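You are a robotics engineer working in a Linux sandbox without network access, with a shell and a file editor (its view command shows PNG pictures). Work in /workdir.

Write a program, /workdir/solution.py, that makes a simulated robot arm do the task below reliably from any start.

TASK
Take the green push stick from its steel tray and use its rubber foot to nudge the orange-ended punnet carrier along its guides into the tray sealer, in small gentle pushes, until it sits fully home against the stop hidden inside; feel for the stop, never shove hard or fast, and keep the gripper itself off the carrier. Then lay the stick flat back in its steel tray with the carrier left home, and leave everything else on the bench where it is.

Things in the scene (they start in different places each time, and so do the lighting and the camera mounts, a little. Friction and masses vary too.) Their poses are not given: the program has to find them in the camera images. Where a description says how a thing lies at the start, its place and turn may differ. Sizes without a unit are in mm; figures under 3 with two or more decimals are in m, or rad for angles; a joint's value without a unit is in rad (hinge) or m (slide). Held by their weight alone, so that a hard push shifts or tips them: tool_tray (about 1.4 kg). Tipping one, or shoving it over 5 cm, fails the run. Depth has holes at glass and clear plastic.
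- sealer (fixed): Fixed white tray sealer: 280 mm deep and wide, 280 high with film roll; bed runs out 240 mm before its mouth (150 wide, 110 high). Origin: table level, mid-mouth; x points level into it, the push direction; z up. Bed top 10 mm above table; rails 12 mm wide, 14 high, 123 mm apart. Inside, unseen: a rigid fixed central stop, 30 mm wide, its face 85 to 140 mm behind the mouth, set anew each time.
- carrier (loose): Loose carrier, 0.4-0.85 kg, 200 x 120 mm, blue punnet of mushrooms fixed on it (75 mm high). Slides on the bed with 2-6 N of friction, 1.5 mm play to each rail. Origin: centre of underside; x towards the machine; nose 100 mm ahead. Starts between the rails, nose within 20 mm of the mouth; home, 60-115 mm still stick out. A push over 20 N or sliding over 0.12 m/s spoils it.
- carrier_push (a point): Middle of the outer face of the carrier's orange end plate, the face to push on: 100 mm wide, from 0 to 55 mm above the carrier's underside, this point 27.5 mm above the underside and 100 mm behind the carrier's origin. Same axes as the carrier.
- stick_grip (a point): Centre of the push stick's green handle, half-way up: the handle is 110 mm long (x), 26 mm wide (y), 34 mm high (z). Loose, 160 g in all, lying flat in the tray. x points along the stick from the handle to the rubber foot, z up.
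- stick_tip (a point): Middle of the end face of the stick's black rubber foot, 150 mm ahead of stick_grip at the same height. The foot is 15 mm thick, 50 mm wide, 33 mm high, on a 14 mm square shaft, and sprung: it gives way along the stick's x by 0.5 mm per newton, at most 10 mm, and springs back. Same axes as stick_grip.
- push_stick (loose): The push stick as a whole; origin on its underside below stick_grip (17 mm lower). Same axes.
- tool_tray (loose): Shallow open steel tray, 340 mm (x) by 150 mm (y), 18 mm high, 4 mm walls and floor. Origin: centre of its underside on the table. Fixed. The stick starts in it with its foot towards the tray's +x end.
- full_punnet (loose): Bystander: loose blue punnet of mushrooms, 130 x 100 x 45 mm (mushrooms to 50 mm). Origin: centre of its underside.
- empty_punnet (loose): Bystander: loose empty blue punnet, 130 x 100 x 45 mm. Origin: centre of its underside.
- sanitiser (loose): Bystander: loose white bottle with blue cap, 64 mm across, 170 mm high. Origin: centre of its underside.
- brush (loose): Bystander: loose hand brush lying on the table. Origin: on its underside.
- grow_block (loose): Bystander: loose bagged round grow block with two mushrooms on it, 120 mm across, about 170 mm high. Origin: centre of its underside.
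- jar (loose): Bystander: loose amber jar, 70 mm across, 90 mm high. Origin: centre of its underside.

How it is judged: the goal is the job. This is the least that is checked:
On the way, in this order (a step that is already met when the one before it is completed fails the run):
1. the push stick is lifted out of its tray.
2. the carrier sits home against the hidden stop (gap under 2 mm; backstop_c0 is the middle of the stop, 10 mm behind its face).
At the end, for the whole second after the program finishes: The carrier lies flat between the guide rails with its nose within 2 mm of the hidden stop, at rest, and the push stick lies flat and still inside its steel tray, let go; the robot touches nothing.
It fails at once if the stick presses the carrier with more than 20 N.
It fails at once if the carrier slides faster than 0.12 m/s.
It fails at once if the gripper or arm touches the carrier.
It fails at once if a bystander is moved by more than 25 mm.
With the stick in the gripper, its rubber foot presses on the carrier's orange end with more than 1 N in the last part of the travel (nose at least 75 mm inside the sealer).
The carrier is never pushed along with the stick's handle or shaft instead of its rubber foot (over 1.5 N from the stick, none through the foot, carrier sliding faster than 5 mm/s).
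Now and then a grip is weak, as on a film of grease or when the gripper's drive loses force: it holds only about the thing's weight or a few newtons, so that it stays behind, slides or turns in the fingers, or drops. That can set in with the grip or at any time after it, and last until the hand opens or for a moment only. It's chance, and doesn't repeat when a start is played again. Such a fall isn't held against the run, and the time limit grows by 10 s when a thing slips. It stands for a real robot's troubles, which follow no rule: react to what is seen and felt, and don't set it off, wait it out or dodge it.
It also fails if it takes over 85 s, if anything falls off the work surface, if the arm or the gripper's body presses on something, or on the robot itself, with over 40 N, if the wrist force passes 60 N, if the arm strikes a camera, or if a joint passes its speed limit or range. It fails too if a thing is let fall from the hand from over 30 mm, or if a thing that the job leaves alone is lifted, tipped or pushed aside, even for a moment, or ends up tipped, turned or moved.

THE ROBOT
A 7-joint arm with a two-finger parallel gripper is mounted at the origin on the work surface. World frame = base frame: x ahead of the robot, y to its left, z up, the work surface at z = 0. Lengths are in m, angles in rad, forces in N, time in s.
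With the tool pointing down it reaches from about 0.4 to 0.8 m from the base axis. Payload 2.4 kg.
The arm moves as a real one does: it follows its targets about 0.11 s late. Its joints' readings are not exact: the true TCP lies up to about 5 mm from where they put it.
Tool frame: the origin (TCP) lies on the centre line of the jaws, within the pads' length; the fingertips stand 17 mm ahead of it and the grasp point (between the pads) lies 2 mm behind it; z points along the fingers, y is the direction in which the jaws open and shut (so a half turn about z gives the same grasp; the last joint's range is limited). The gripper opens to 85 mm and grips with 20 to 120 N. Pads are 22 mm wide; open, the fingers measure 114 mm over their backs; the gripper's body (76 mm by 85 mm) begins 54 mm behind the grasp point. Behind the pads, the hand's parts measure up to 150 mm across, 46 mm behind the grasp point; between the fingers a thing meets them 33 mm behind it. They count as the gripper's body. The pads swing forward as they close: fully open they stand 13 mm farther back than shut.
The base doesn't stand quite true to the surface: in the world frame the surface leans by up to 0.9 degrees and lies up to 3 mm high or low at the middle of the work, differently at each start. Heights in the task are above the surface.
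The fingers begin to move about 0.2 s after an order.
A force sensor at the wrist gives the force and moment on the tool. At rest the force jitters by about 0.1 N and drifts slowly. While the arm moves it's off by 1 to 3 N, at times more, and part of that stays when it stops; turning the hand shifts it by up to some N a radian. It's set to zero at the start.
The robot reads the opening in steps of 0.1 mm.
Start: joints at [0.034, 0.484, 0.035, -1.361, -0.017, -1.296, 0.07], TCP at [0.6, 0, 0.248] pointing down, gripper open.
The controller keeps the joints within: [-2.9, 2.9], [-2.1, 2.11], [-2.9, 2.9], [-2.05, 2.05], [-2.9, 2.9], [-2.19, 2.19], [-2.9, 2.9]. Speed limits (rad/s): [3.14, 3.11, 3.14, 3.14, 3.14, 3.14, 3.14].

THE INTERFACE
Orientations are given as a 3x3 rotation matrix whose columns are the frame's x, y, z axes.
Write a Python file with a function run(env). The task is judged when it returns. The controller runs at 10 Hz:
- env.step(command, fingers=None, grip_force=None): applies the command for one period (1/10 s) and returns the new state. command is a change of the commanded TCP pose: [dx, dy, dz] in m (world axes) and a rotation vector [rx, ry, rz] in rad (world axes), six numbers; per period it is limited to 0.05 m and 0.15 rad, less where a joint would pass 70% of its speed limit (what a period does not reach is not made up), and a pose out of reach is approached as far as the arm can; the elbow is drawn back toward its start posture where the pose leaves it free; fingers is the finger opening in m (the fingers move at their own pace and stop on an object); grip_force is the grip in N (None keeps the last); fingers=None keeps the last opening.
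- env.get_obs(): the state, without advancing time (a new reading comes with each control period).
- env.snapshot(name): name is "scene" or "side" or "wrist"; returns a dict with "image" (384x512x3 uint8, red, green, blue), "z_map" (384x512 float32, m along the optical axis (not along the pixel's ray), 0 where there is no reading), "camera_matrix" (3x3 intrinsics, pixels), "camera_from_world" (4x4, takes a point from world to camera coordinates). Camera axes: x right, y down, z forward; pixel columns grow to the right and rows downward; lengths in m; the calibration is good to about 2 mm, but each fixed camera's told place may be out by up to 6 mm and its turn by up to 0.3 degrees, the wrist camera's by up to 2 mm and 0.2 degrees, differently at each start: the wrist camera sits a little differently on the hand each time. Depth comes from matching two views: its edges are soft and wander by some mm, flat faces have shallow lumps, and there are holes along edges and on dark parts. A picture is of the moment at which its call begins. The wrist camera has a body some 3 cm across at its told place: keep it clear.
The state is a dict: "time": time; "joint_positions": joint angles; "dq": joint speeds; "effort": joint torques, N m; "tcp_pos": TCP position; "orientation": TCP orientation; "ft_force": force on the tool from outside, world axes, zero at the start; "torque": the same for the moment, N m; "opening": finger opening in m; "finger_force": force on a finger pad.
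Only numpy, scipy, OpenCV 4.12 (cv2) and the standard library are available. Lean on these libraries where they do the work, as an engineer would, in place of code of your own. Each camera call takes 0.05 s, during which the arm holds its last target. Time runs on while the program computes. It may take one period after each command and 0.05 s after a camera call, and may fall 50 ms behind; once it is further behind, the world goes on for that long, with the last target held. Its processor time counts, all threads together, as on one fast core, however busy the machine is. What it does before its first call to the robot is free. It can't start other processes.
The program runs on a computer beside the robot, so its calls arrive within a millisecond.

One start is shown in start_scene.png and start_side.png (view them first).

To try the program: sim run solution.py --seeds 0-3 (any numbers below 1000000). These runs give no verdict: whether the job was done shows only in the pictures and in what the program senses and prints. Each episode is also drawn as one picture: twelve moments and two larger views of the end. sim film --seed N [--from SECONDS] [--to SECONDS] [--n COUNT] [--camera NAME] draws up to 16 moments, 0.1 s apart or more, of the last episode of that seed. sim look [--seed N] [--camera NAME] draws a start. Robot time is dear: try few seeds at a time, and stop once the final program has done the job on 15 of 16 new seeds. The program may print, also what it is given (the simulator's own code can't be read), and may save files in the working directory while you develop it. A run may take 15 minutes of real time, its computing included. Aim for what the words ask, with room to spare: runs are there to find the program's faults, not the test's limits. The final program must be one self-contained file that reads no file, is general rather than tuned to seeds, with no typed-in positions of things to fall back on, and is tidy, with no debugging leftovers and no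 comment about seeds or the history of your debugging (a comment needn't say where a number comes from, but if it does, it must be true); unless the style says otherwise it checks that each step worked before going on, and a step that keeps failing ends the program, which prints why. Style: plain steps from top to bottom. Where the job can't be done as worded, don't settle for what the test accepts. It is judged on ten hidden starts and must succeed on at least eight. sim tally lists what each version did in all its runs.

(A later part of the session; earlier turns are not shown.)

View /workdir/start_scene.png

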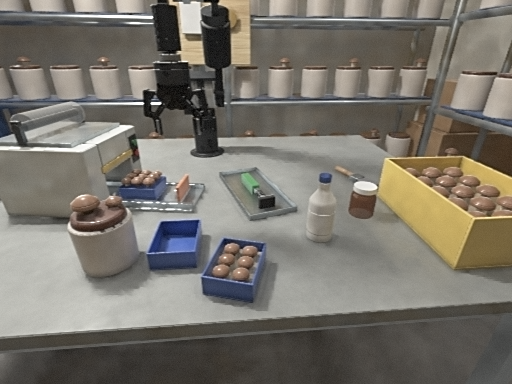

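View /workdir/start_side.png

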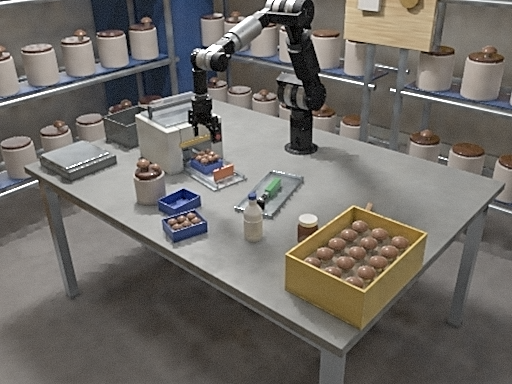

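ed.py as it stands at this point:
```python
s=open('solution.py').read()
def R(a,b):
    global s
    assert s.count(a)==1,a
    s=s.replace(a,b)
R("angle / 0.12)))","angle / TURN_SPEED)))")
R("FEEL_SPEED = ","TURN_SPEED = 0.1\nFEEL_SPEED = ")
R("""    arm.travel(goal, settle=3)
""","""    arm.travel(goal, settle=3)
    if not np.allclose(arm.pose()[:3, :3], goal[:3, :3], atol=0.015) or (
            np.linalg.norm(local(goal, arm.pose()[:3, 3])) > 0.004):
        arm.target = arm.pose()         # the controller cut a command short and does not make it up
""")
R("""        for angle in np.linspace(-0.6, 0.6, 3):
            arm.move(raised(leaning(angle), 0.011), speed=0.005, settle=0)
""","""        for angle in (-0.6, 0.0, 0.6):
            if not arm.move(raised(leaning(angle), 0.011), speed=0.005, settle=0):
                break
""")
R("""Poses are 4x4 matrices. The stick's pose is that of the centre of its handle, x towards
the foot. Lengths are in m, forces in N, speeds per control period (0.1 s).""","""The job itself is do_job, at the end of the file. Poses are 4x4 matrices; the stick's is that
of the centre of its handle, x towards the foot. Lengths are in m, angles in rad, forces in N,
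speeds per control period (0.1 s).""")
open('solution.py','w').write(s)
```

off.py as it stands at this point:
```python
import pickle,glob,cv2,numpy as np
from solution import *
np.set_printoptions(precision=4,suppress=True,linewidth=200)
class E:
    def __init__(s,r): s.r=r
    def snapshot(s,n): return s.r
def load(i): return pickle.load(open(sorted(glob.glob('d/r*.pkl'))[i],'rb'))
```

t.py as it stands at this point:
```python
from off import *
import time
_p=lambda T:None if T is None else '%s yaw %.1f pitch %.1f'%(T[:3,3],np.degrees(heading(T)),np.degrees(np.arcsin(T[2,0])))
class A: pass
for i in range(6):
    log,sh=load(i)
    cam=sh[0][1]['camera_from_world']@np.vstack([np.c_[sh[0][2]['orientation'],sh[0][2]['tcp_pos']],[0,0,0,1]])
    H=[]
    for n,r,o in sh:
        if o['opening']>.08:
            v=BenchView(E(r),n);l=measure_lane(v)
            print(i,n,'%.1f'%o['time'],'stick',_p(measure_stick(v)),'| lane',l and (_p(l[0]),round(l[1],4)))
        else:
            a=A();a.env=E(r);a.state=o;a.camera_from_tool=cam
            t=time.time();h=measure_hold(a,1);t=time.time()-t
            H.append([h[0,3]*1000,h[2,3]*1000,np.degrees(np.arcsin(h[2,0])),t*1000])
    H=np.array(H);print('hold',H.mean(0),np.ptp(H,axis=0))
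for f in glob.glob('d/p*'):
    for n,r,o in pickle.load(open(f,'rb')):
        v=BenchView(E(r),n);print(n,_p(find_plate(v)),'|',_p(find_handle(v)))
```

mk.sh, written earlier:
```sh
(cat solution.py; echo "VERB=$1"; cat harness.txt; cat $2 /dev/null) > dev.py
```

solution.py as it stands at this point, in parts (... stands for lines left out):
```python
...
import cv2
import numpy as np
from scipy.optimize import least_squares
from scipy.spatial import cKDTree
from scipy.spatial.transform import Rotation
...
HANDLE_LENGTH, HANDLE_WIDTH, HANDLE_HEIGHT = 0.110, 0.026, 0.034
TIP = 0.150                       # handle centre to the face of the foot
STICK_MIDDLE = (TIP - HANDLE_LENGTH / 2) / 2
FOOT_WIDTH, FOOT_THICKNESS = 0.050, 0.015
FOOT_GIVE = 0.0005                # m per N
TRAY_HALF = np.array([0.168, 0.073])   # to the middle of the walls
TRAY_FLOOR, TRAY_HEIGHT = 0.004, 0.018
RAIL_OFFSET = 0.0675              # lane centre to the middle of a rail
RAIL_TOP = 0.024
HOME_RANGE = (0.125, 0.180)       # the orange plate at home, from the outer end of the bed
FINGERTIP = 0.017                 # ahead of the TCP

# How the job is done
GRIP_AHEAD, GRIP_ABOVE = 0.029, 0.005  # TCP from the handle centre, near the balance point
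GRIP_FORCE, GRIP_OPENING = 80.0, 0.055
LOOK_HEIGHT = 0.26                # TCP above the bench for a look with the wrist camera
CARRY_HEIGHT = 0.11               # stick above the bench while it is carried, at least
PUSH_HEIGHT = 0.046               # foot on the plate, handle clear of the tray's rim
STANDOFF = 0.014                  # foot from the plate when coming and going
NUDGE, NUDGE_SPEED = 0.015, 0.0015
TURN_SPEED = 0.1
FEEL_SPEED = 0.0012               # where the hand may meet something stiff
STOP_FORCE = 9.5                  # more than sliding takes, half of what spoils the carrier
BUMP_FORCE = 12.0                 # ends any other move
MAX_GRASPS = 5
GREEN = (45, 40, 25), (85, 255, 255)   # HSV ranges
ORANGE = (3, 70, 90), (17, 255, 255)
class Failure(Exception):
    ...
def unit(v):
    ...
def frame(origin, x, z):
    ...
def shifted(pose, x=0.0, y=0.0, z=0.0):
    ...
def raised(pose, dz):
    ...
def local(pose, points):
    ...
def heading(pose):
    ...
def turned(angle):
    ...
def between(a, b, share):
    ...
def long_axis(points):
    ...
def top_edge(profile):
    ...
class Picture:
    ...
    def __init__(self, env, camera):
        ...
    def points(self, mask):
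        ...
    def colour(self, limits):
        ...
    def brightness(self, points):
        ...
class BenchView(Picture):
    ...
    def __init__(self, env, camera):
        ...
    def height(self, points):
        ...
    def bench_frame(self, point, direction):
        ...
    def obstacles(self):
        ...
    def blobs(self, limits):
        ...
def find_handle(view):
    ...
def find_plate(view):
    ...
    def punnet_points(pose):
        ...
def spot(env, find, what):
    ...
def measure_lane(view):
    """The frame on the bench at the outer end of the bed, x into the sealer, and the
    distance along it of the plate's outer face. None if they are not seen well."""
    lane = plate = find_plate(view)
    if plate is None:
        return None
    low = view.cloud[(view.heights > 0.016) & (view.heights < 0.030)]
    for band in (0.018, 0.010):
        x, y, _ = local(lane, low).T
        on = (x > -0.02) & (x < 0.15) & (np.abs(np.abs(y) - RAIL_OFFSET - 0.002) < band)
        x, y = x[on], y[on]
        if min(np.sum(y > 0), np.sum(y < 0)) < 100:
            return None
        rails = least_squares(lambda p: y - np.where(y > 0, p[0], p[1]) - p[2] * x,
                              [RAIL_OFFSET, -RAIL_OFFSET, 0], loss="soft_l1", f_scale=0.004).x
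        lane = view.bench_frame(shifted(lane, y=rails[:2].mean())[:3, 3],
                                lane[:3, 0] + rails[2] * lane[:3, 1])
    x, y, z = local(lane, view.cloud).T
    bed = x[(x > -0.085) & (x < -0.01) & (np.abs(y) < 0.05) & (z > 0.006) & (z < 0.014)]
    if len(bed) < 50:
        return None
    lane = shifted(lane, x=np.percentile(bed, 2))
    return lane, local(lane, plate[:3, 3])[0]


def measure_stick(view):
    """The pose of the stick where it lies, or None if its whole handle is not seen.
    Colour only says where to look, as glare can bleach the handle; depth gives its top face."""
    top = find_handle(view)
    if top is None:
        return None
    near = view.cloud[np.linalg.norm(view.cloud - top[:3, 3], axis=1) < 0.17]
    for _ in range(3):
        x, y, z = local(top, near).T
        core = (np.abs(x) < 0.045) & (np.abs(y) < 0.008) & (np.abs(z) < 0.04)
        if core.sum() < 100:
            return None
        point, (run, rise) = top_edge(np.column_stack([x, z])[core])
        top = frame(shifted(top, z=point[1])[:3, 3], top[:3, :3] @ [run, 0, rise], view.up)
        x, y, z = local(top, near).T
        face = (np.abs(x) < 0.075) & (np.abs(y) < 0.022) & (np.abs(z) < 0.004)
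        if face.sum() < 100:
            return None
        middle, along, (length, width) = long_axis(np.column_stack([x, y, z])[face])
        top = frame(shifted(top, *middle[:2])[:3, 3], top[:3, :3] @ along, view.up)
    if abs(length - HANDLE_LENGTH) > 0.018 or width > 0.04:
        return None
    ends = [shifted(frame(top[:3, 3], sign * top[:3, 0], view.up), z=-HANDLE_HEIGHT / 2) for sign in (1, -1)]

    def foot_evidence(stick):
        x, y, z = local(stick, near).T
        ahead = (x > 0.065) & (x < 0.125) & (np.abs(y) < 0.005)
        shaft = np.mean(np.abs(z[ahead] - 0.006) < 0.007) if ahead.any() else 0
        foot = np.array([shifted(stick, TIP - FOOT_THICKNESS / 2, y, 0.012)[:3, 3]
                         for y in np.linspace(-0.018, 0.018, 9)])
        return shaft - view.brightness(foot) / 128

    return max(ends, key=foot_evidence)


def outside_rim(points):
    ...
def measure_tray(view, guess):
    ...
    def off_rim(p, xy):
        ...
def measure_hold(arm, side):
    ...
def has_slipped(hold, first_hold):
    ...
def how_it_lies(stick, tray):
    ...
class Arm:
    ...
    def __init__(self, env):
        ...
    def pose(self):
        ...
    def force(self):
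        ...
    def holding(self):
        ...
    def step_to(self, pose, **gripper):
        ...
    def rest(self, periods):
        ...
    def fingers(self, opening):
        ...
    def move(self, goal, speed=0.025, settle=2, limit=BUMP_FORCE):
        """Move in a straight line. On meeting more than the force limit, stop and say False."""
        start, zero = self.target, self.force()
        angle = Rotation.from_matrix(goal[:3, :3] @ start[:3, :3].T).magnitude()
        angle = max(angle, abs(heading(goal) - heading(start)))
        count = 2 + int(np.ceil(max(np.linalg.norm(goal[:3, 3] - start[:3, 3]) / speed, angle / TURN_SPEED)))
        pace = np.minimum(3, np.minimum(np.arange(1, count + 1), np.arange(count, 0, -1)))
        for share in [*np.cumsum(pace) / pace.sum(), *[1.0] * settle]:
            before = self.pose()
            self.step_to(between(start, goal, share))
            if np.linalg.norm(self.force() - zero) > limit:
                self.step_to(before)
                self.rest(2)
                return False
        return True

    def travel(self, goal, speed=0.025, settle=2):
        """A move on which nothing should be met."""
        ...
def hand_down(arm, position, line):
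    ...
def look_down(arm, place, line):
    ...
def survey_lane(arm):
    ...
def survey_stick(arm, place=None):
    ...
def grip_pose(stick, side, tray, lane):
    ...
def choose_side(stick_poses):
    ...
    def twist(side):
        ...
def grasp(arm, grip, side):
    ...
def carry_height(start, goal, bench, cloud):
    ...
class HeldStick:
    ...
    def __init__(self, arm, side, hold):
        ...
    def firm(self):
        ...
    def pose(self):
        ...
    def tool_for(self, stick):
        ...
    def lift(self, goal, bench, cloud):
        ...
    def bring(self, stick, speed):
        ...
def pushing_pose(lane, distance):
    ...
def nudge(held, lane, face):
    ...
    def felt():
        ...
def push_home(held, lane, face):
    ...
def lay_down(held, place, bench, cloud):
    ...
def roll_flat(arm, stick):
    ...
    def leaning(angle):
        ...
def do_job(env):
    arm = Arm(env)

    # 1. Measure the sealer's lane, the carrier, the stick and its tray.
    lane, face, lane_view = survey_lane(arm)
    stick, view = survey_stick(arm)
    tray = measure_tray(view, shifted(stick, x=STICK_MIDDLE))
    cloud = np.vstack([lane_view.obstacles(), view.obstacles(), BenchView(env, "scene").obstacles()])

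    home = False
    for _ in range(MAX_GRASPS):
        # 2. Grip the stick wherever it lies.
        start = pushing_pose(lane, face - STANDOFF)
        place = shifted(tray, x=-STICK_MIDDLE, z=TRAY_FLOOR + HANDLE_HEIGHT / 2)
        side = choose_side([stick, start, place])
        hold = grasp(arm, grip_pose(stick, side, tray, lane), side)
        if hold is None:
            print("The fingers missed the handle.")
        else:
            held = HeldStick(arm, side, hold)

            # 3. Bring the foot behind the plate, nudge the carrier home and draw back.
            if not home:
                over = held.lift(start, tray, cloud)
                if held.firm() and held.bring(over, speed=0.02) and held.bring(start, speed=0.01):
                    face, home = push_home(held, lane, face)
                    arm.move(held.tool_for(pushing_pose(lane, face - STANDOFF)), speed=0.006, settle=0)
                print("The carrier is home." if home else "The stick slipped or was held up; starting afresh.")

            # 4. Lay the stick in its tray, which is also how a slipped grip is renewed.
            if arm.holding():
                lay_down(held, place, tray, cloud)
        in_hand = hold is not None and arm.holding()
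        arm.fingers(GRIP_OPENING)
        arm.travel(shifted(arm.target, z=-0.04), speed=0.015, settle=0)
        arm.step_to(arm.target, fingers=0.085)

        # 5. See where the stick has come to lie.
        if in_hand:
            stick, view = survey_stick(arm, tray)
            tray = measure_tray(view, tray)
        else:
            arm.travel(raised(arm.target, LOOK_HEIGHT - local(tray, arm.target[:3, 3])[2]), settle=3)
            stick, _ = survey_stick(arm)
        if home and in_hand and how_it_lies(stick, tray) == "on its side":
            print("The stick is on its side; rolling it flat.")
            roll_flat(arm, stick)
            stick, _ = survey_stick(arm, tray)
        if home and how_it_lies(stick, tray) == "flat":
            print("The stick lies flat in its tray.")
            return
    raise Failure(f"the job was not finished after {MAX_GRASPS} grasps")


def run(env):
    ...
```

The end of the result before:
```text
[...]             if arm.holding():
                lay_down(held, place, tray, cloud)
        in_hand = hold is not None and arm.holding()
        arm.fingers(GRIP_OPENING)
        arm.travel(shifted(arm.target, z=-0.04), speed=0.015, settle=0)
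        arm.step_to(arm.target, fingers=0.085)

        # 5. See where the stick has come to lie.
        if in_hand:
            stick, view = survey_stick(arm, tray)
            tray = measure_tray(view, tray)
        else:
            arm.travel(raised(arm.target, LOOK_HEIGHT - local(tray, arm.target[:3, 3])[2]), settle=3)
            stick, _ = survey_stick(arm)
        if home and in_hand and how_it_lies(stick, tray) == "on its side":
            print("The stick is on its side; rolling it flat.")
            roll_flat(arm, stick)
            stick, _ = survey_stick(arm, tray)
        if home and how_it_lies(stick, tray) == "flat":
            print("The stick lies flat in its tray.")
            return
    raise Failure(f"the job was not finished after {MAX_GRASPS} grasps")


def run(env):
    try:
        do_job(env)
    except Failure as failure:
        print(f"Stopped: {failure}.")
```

```bash
cd /workdir; cat > ed.py <<'E'
s=open('solution.py').read()
def R(a,b):
    global s
    assert s.count(a)==1,a
    s=s.replace(a,b)
R('''On meeting more than the force limit, stop and say False."""
        start, zero = self.target, self.force()
''','''On meeting more than the force limit, stop and say False.
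        The move also ends early if what was in the fingers is gone."""
        start, zero, was_holding = self.target, self.force(), self.holding()
''')
R('''                return False
        return True
''','''                return False
            if was_holding and not self.holding():
                break
        return True
''')
R("HOME_RANGE = (0.125, 0.180)       # the orange plate at home, from the outer end of the bed",
"BED_LENGTH = 0.240                # from its outer end to the sealer's mouth\nHOME_RANGE = BED_LENGTH - np.array([0.115, 0.060])   # the orange plate at home, along the bed")
R('''                print("The carrier is home." if home else "The stick slipped or was held up; starting afresh.")
''','''                print(f"The carrier is home, with {1000 * (BED_LENGTH - face):.0f} mm sticking out." if home
                      else "The stick slipped or was held up; starting afresh.")
''')
open('solution.py','w').write(s)
E
python3 ed.py; rm d/r*; sim run solution.py --seeds 100-107 | grep -v printed
```

```text
seed 100: ran (43.36 s, 0.06 s of it while the program computed)
  peaks (forces smoothed over 0.04 s; joint_speed as a share of its limit): {'wrist_N': 11.52, 'joint_speed': 0.18}
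    The carrier is home, with 62 mm sticking out.
    The stick lies flat in its tray.
seed 101: ran (35.9 s)
  peaks (forces smoothed over 0.04 s; joint_speed as a share of its limit): {'wrist_N': 11.9, 'joint_speed': 0.25}
    The carrier is home, with 98 mm sticking out.
    The stick lies flat in its tray.
seed 102: ran (38.0 s, 0.05 s of it while the program computed)
  peaks (forces smoothed over 0.04 s; joint_speed as a share of its limit): {'wrist_N': 10.55, 'joint_speed': 0.37}
    The carrier is home, with 79 mm sticking out.
    The stick lies flat in its tray.
seed 103: ran (40.8 s)
  peaks (forces smoothed over 0.04 s; joint_speed as a share of its limit): {'wrist_N': 11.11, 'joint_speed': 0.27}
    The carrier is home, with 67 mm sticking out.
    The stick lies flat in its tray.
seed 104: ran (60.35 s, 0.05 s of it while the program computed)
  peaks (forces smoothed over 0.04 s; joint_speed as a share of its limit): {'wrist_N': 11.0, 'joint_speed': 0.22}
    The stick slipped or was held up; starting afresh.
    The carrier is home, with 93 mm sticking out.
    The stick lies flat in its tray.
seed 105: ran (38.05 s)
  peaks (forces smoothed over 0.04 s; joint_speed as a share of its limit): {'wrist_N': 11.16, 'joint_speed': 0.28}
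    The carrier is home, with 54 mm sticking out.
    The stick lies flat in its tray.
seed 106: ran (43.8 s)
  peaks (forces smoothed over 0.04 s; joint_speed as a share of its limit): {'wrist_N': 11.46, 'joint_speed': 0.23}
    The carrier is home, with 76 mm sticking out.
    The stick lies flat in its tray.
seed 107: ran (37.45 s)
  peaks (forces smoothed over 0.04 s; joint_speed as a share of its limit): {'wrist_N': 10.32, 'joint_speed': 0.22}
    The carrier is home, with 92 mm sticking out.
    The stick lies flat in its tray.
seed 100 drawn, picture: /workdir/pics/film_46_100.png
seed 101 drawn, picture: /workdir/pics/film_46_101.png
seed 102 drawn, picture: /workdir/pics/film_46_102.png
seed 103 drawn, picture: /workdir/pics/film_46_103.png
seed 104 drawn, picture: /workdir/pics/film_46_104.png
seed 105 drawn, picture: /workdir/pics/film_46_105.png
seed 106 drawn, picture: /workdir/pics/film_46_106.png
seed 107 drawn, picture: /workdir/pics/film_46_107.png
8 run
```

```bash
cd /workdir; sed -i 's/>12:/>2:/' stop.txt; sh mk.sh 1 stop.txt; sim run dev.py --seeds 105 | grep measure; cat > t.py <<'E'
from off import *
log,sh=load(-1)
v=BenchView(E(sh[2][1]),'w');lane,face=measure_lane(v);x,y,z=local(lane,v.cloud).T
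for a in np.arange(-.04,.06,.003):
    m=(x>a)&(x<a+.003)&(abs(y)<.05);print('%.0f'%(a*1000),m.sum(),((z[m]>.006)&(z[m]<.014)).sum(),np.round(np.median(z[m])*1000,1) if m.any() else '')
ims=[cv2.imread(f'pics/film_46_{s}.png')[675:] for s in range(100,108)]
ims=[cv2.resize(i,None,fx=.75,fy=.75,interpolation=cv2.INTER_AREA) for i in ims]
cv2.imwrite('m.png',np.vstack([np.hstack(ims[i:i+2]) for i in range(0,8,2)]))
E
python3 t.py
```

View /workdir/m.png

View /workdir/pics/film_46_104.png

```text
    1.1 measure_lane [0.5891 0.152  0.0004] yaw -90.4 pitch 0.1 face 0.0834
-40 157 0 3.8
-37 151 1 3.9
-34 153 2 4.1
-31 152 0 3.9
-28 150 1 3.9
-25 152 1 4.0
-22 160 3 4.1
-19 151 1 4.2
-16 142 1 4.0
-13 154 1 4.0
-10 150 1 4.1
-7 145 2 4.3
-4 117 81 7.2
-1 117 55 14.2
2 251 97 9.4
5 159 1 0.2
8 145 0 -0.1
11 150 0 -0.1
14 152 0 0.0
17 149 0 -0.0
20 141 0 -0.0
23 142 0 -0.2
26 145 0 -0.1
29 166 0 -0.2
32 179 0 0.4
35 139 37 4.1
38 142 137 9.3
41 144 144 9.7
44 144 144 9.8
47 152 152 9.8
50 163 163 9.9
53 157 157 9.9
56 154 154 9.9
59 154 154 10.0
```

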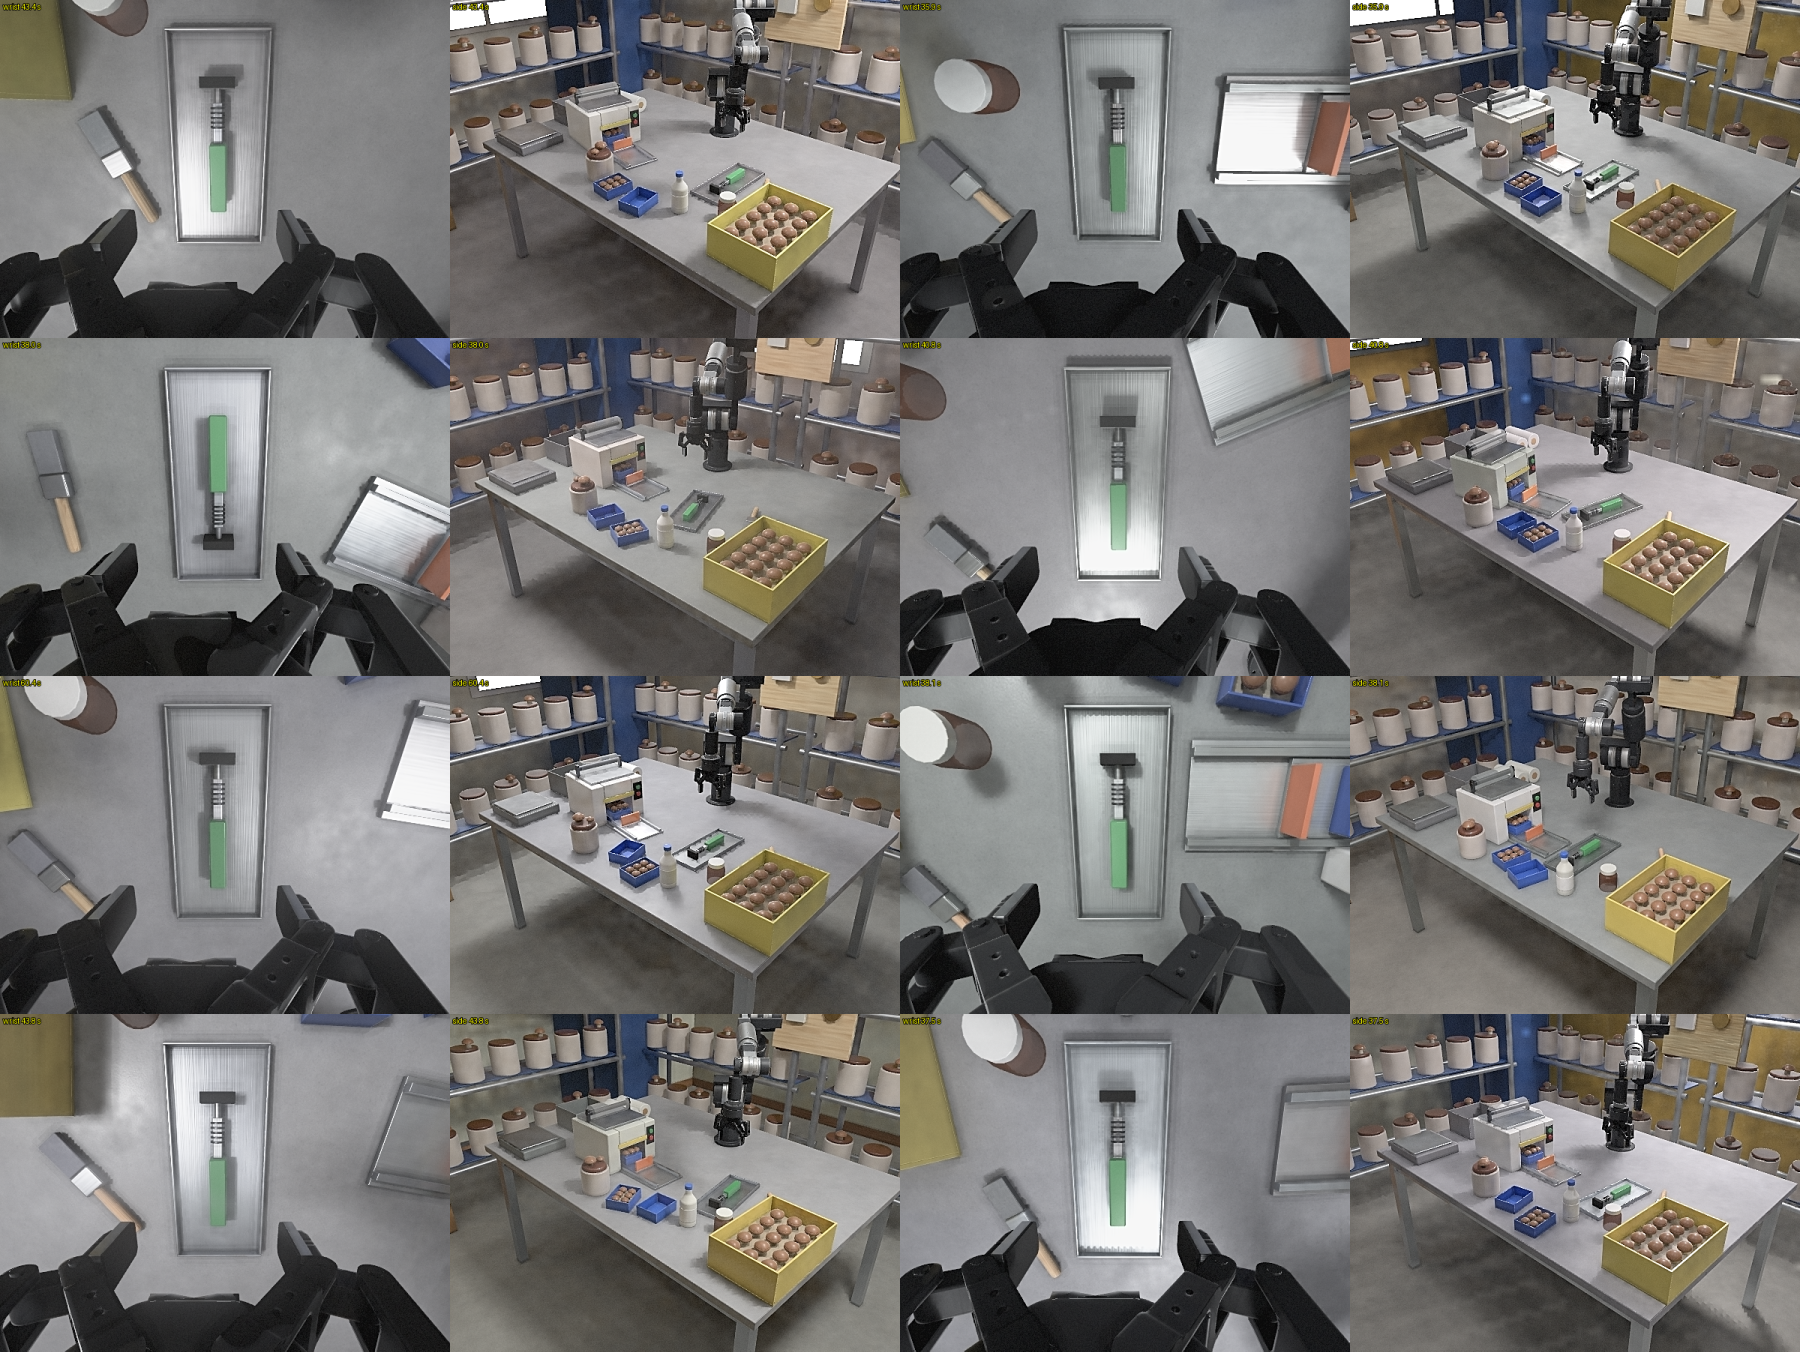

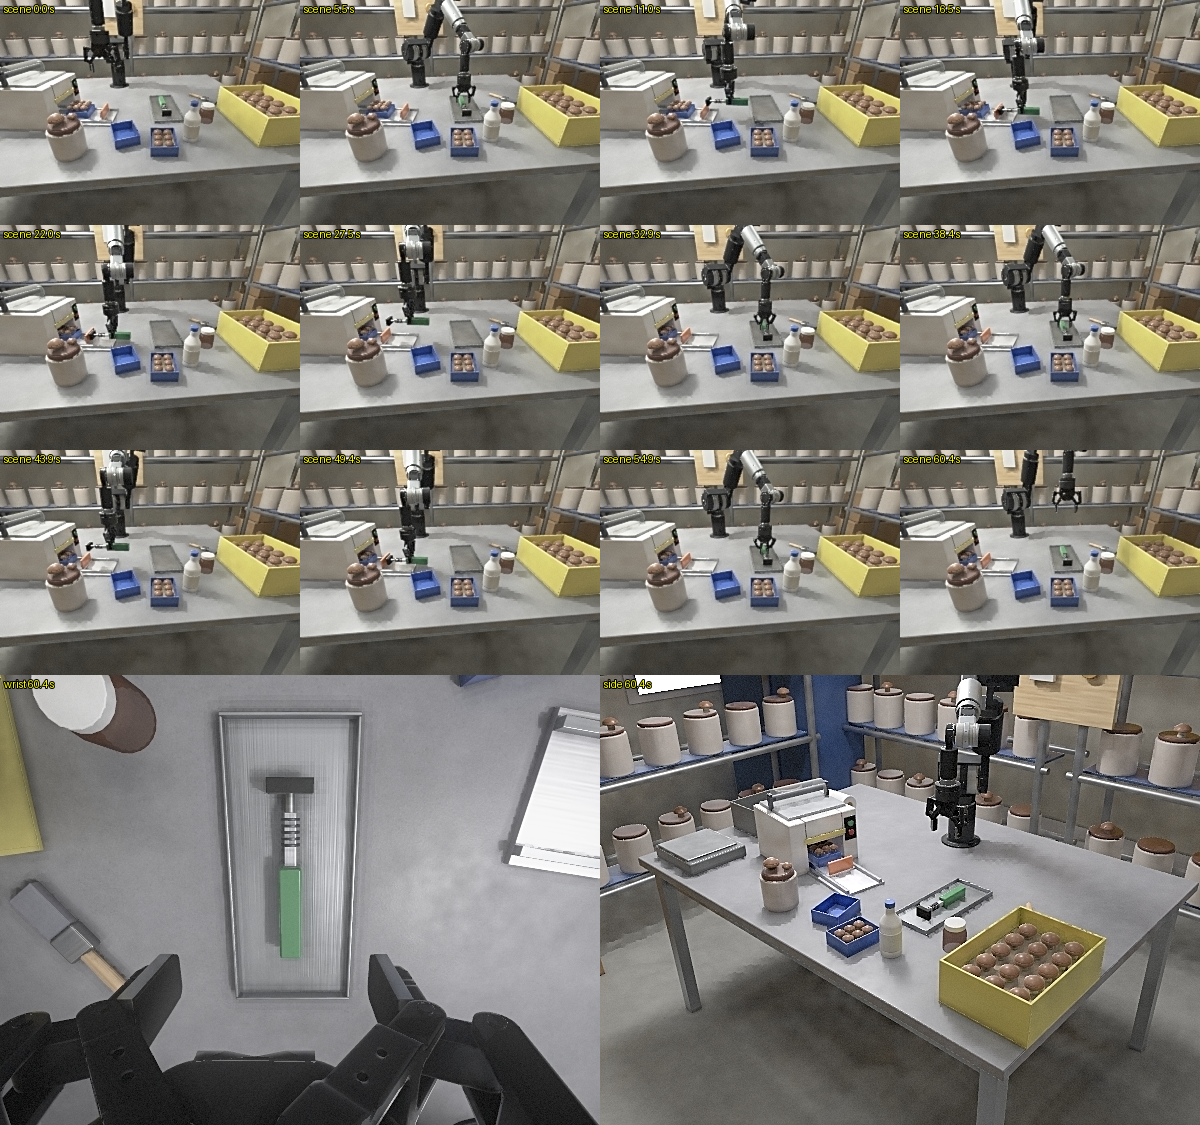

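```bash
cd /workdir; python3 - <<'E'
s=open('solution.py').read()
i=s.index("    bed = x[(x > -0.085)");j=s.index("def measure_stick")
s=s[:i]+'''    behind = (np.abs(y) < 0.05) & (x > -0.1) & (x < 0)
    x, z = x[behind], z[behind]
    for end in np.arange(-0.010, -0.085, -0.001):       # back from the plate to where the bed drops
        strip = z[np.abs(x - end) < 0.0015]
        if len(strip) > 10 and np.median(strip) < 0.005:
            lane = shifted(lane, x=end)
            return lane, local(lane, plate[:3, 3])[0]
    return None


'''+s[j:]
open('solution.py','w').write(s)
E
cat > t.py <<'E'
from off import *
log,sh=load(-1)
for k in (1,2): print(measure_lane(BenchView(E(sh[k][1]),'w'))[1])
for f in sorted(glob.glob('d/p*')):
    print([round(measure_lane(BenchView(E(r),n))[1],4) for n,r,o in pickle.load(open(f,'rb'))[2:4]])
E
python3 t.py && sim run solution.py --seeds 200-207 | grep -v -e printed -e drawn
```

```text
0.045009092397736594
0.046003806808528704
[np.float64(0.044), np.float64(0.045)]
[np.float64(0.052), np.float64(0.053)]
[np.float64(0.058), np.float64(0.058)]
seed 200: ran (58.05 s)
  peaks (forces smoothed over 0.04 s; joint_speed as a share of its limit): {'wrist_N': 12.21, 'joint_speed': 0.23}
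    The stick slipped or was held up; starting afresh.
    The carrier is home, with 79 mm sticking out.
    The stick lies flat in its tray.
seed 201: ran (40.35 s)
  peaks (forces smoothed over 0.04 s; joint_speed as a share of its limit): {'wrist_N': 11.71, 'joint_speed': 0.2}
    The carrier is home, with 75 mm sticking out.
    The stick lies flat in its tray.
seed 202: ran (39.4 s)
  peaks (forces smoothed over 0.04 s; joint_speed as a share of its limit): {'wrist_N': 11.98, 'joint_speed': 0.22}
    The carrier is home, with 97 mm sticking out.
    The stick lies flat in its tray.
seed 203: ran (37.81 s, 0.06 s of it while the program computed)
  peaks (forces smoothed over 0.04 s; joint_speed as a share of its limit): {'wrist_N': 11.96, 'joint_speed': 0.23}
    The carrier is home, with 95 mm sticking out.
    The stick lies flat in its tray.
seed 204: ran (34.35 s)
  peaks (forces smoothed over 0.04 s; joint_speed as a share of its limit): {'wrist_N': 11.81, 'joint_speed': 0.2}
    The carrier is home, with 110 mm sticking out.
    The stick lies flat in its tray.
seed 205: ran (41.25 s)
  peaks (forces smoothed over 0.04 s; joint_speed as a share of its limit): {'wrist_N': 10.88, 'joint_speed': 0.24}
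    The carrier is home, with 86 mm sticking out.
    The stick lies flat in its tray.
seed 206: ran (43.7 s)
  peaks (forces smoothed over 0.04 s; joint_speed as a share of its limit): {'wrist_N': 10.62, 'joint_speed': 0.22}
    The carrier is home, with 62 mm sticking out.
    The stick lies flat in its tray.
seed 207: ran (41.25 s)
  peaks (forces smoothed over 0.04 s; joint_speed as a share of its limit): {'wrist_N': 12.09, 'joint_speed': 0.25}
    The carrier is home, with 64 mm sticking out.
    The stick lies flat in its tray.
8 run
```

```bash
cd /workdir; sim run solution.py --seeds 208-215 | grep -v -e printed -e drawn; python3 - <<'E'
import cv2,glob,numpy as np
for name,rng in (('m',range(200,208)),('m2',range(208,216))):
    ims=[]
    for s in rng:
        im=cv2.imread(sorted(glob.glob(f'pics/film_*_{s}.png'))[-1])
        ims.append(np.hstack([cv2.resize(im[:225,:300],(400,300),interpolation=cv2.INTER_CUBIC),cv2.resize(im[450:675,900:],(400,300),interpolation=cv2.INTER_CUBIC),cv2.resize(im[675:,150:450],(200,300),interpolation=cv2.INTER_AREA)]))
    cv2.imwrite(name+'.png',np.vstack([np.hstack(ims[i:i+2]) for i in range(0,8,2)]))
E
sim tally; sed -n 1,60p solution.py; python3 -m pyflakes solution.py
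```

View /workdir/m.png

View /workdir/m2.png

```text
seed 208: ran (44.55 s)
  peaks (forces smoothed over 0.04 s; joint_speed as a share of its limit): {'wrist_N': 12.07, 'joint_speed': 0.24}
    The carrier is home, with 60 mm sticking out.
    The stick lies flat in its tray.
seed 209: ran (39.15 s, 0.05 s of it while the program computed)
  peaks (forces smoothed over 0.04 s; joint_speed as a share of its limit): {'wrist_N': 11.99, 'joint_speed': 0.27}
    The carrier is home, with 104 mm sticking out.
    The stick lies flat in its tray.
seed 210: ran (35.2 s)
  peaks (forces smoothed over 0.04 s; joint_speed as a share of its limit): {'wrist_N': 11.39, 'joint_speed': 0.27}
    The carrier is home, with 114 mm sticking out.
    The stick lies flat in its tray.
seed 211: ran (48.8 s)
  peaks (forces smoothed over 0.04 s; joint_speed as a share of its limit): {'wrist_N': 11.93, 'joint_speed': 0.22}
    The stick slipped or was held up; starting afresh.
    The carrier is home, with 93 mm sticking out.
    The stick lies flat in its tray.
seed 212: ran (37.9 s)
  peaks (forces smoothed over 0.04 s; joint_speed as a share of its limit): {'wrist_N': 10.68, 'joint_speed': 0.26}
    The carrier is home, with 104 mm sticking out.
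    The stick lies flat in its tray.
seed 213: ran (41.55 s)
  peaks (forces smoothed over 0.04 s; joint_speed as a share of its limit): {'wrist_N': 10.87, 'joint_speed': 0.26}
    The carrier is home, with 91 mm sticking out.
    The stick lies flat in its tray.
seed 214: ran (39.7 s)
  peaks (forces smoothed over 0.04 s; joint_speed as a share of its limit): {'wrist_N': 11.84, 'joint_speed': 0.23}
    The carrier is home, with 87 mm sticking out.
    The stick lies flat in its tray.
seed 215: ran (38.05 s)
  peaks (forces smoothed over 0.04 s; joint_speed as a share of its limit): {'wrist_N': 11.66, 'joint_speed': 0.39}
    The carrier is home, with 86 mm sticking out.
    The stick lies flat in its tray.
8 run
versions 1-8: 23 runs
version 9, dev.py: 1 runs, on seeds 14; peak wrist force 19 N, highest fall 46 mm, largest shift of a thing to be left alone 0 mm
version 10, dev.py: 2 runs, on seeds 18-19; peak wrist force 18 N, highest fall 140 mm, largest shift of a thing to be left alone 0 mm
version 11, dev.py: 2 runs, on seeds 20-21; peak wrist force 14 N, highest fall 53 mm, largest shift of a thing to be left alone 0 mm
version 12, dev.py: 1 runs, on seeds 14; peak wrist force 11 N, highest fall 46 mm, largest shift of a thing to be left alone 0 mm
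version 13, dev.py: 2 runs, on seeds 18-19; peak wrist force 13 N, highest fall 140 mm, largest shift of a thing to be left alone 0 mm
version 14, dev.py: 1 runs, on seeds 14; peak wrist force 11 N, highest fall 46 mm, largest shift of a thing to be left alone 0 mm
version 15, dev.py: 2 runs, on seeds 18-19; peak wrist force 12 N, highest fall 46 mm, largest shift of a thing to be left alone 0 mm
version 16, dev.py: 2 runs, on seeds 22-23; peak wrist force 14 N, highest fall 74 mm, largest shift of a thing to be left alone 0 mm
version 17, dev.py: 2 runs, on seeds 24-25; peak wrist force 12 N, highest fall 72 mm, largest shift of a thing to be left alone 0 mm
version 18, solution.py: 8 runs, on seeds 100-107; peak wrist force 12 N, highest fall 0 mm, largest shift of a thing to be left alone 0 mm
version 19, dev.py: 1 runs, on seeds 105; peak wrist force 1 N, highest fall 0 mm, largest shift of a thing to be left alone 0 mm
version 20, solution.py as it stands: 16 runs, on seeds 200-215; peak wrist force 12 N, highest fall 0 mm, largest shift of a thing to be left alone 0 mm
"""Nudge the punnet carrier home with the push stick, then lay the stick back in its tray.

The job itself is do_job, at the end of the file. Poses are 4x4 matrices; the stick's is that
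of the centre of its handle, x towards the foot. Lengths are in m, angles in rad, forces in N,
speeds per control period (0.1 s).
"""
import cv2
import numpy as np
from scipy.optimize import least_squares
from scipy.spatial import cKDTree
from scipy.spatial.transform import Rotation

# Sizes of things
HANDLE_LENGTH, HANDLE_WIDTH, HANDLE_HEIGHT = 0.110, 0.026, 0.034
TIP = 0.150                       # handle centre to the face of the foot
STICK_MIDDLE = (TIP - HANDLE_LENGTH / 2) / 2
FOOT_WIDTH, FOOT_THICKNESS = 0.050, 0.015
FOOT_GIVE = 0.0005                # m per N
TRAY_HALF = np.array([0.168, 0.073])   # to the middle of the walls
TRAY_FLOOR, TRAY_HEIGHT = 0.004, 0.018
RAIL_OFFSET = 0.0675              # lane centre to the middle of a rail
RAIL_TOP = 0.024
BED_LENGTH = 0.240                # from its outer end to the sealer's mouth
HOME_RANGE = BED_LENGTH - np.array([0.115, 0.060])   # the orange plate at home, along the bed
FINGERTIP = 0.017                 # ahead of the TCP

# How the job is done
GRIP_AHEAD, GRIP_ABOVE = 0.029, 0.005  # TCP from the handle centre, near the balance point
GRIP_FORCE, GRIP_OPENING = 80.0, 0.055
LOOK_HEIGHT = 0.26                # TCP above the bench for a look with the wrist camera
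CARRY_HEIGHT = 0.11               # stick above the bench while it is carried, at least
PUSH_HEIGHT = 0.046               # foot on the plate, handle clear of the tray's rim
STANDOFF = 0.014                  # foot from the plate when coming and going
NUDGE, NUDGE_SPEED = 0.015, 0.0015
TURN_SPEED = 0.1
FEEL_SPEED = 0.0012               # where the hand may meet something stiff
STOP_FORCE = 9.5                  # more than sliding takes, half of what spoils the carrier
BUMP_FORCE = 12.0                 # ends any other move
MAX_GRASPS = 5

GREEN = (45, 40, 25), (85, 255, 255)   # HSV ranges
ORANGE = (3, 70, 90), (17, 255, 255)


class Failure(Exception):
    """A step that cannot be completed."""


# ---------------------------------------------------------------- geometry

def unit(v):
    return v / np.linalg.norm(v)


def frame(origin, x, z):
    """The pose with this origin and x axis whose z axis is as near to z as can be."""
    x = unit(np.asarray(x, float))
    y = unit(np.cross(z, x))
    pose = np.eye(4)
    pose[:3] = np.column_stack([x, y, np.cross(x, y), origin])
```

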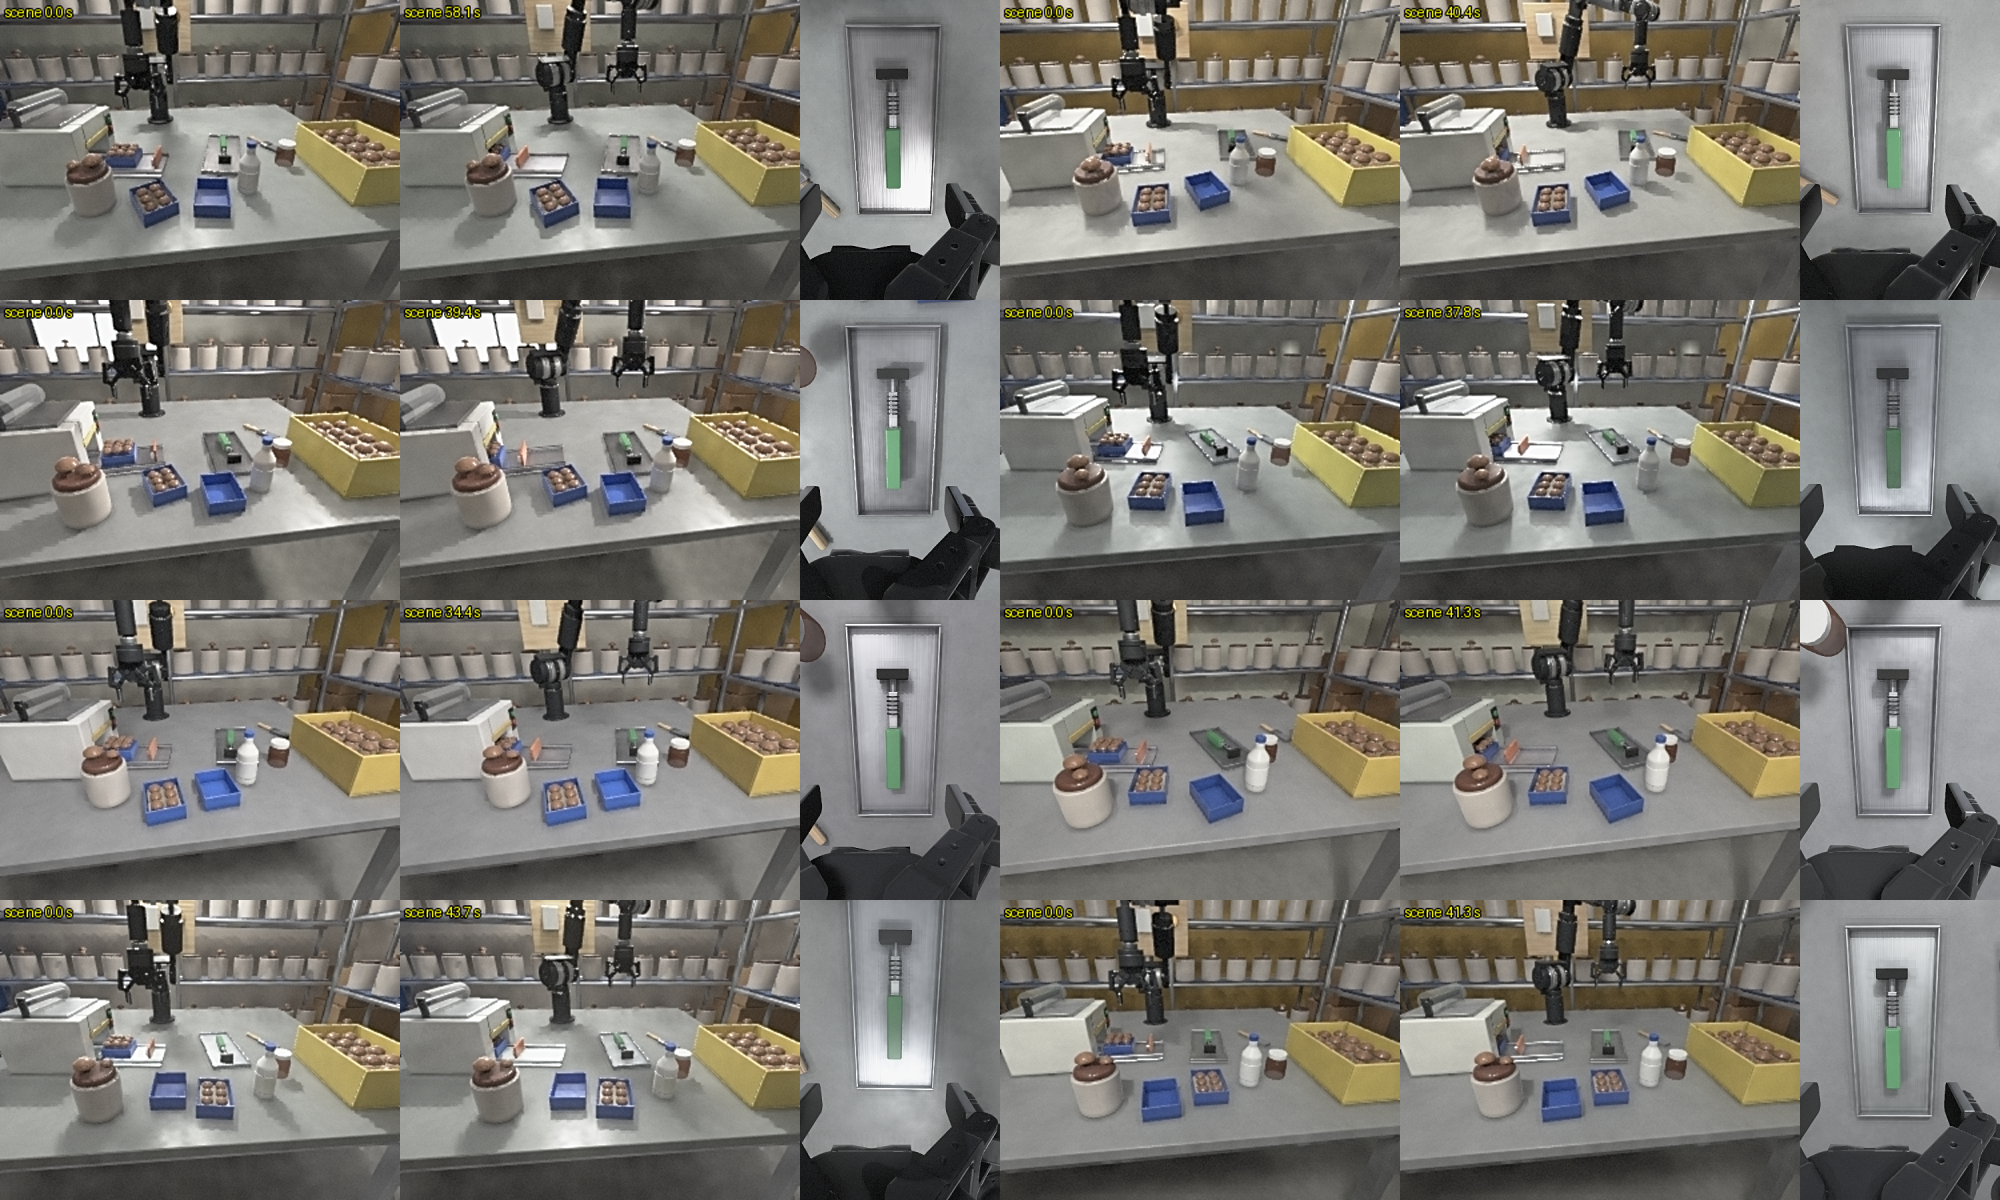

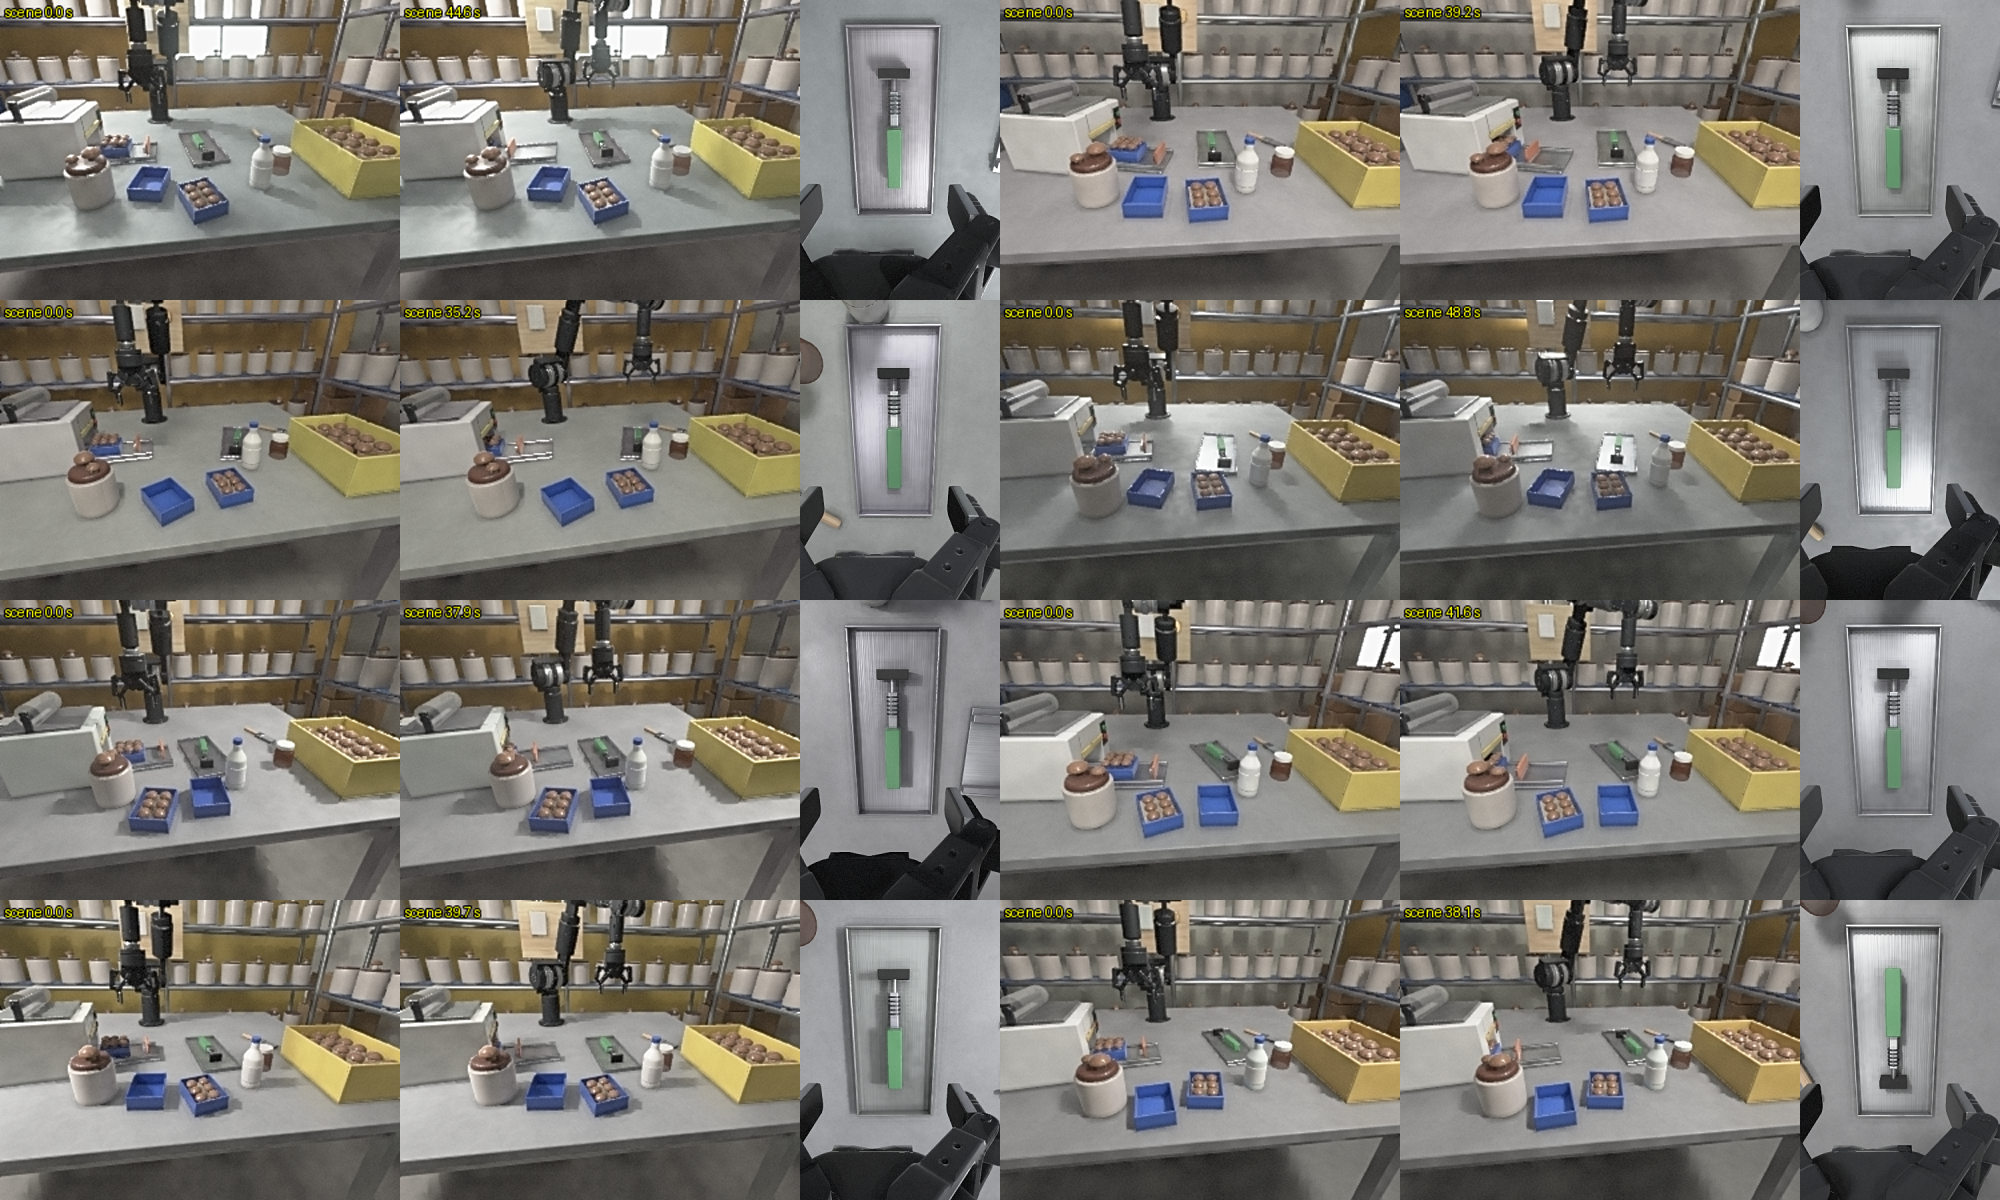

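```bash
cd /workdir; rm -rf d __pycache__ dev.py ed.py probe.py v.py v2.py t.py off.py pk.py lg.py *.txt *.sh m.png m2.png; ls; grep -n -i -E "seed|pickle|open\(|debug" solution.py; sim tally | tail -1
```

```text
pics
solution.py
start_scene.png
start_side.png
version 20, solution.py as it stands: 16 runs, on seeds 200-215; peak wrist force 12 N, highest fall 0 mm, largest shift of a thing to be left alone 0 mm
```

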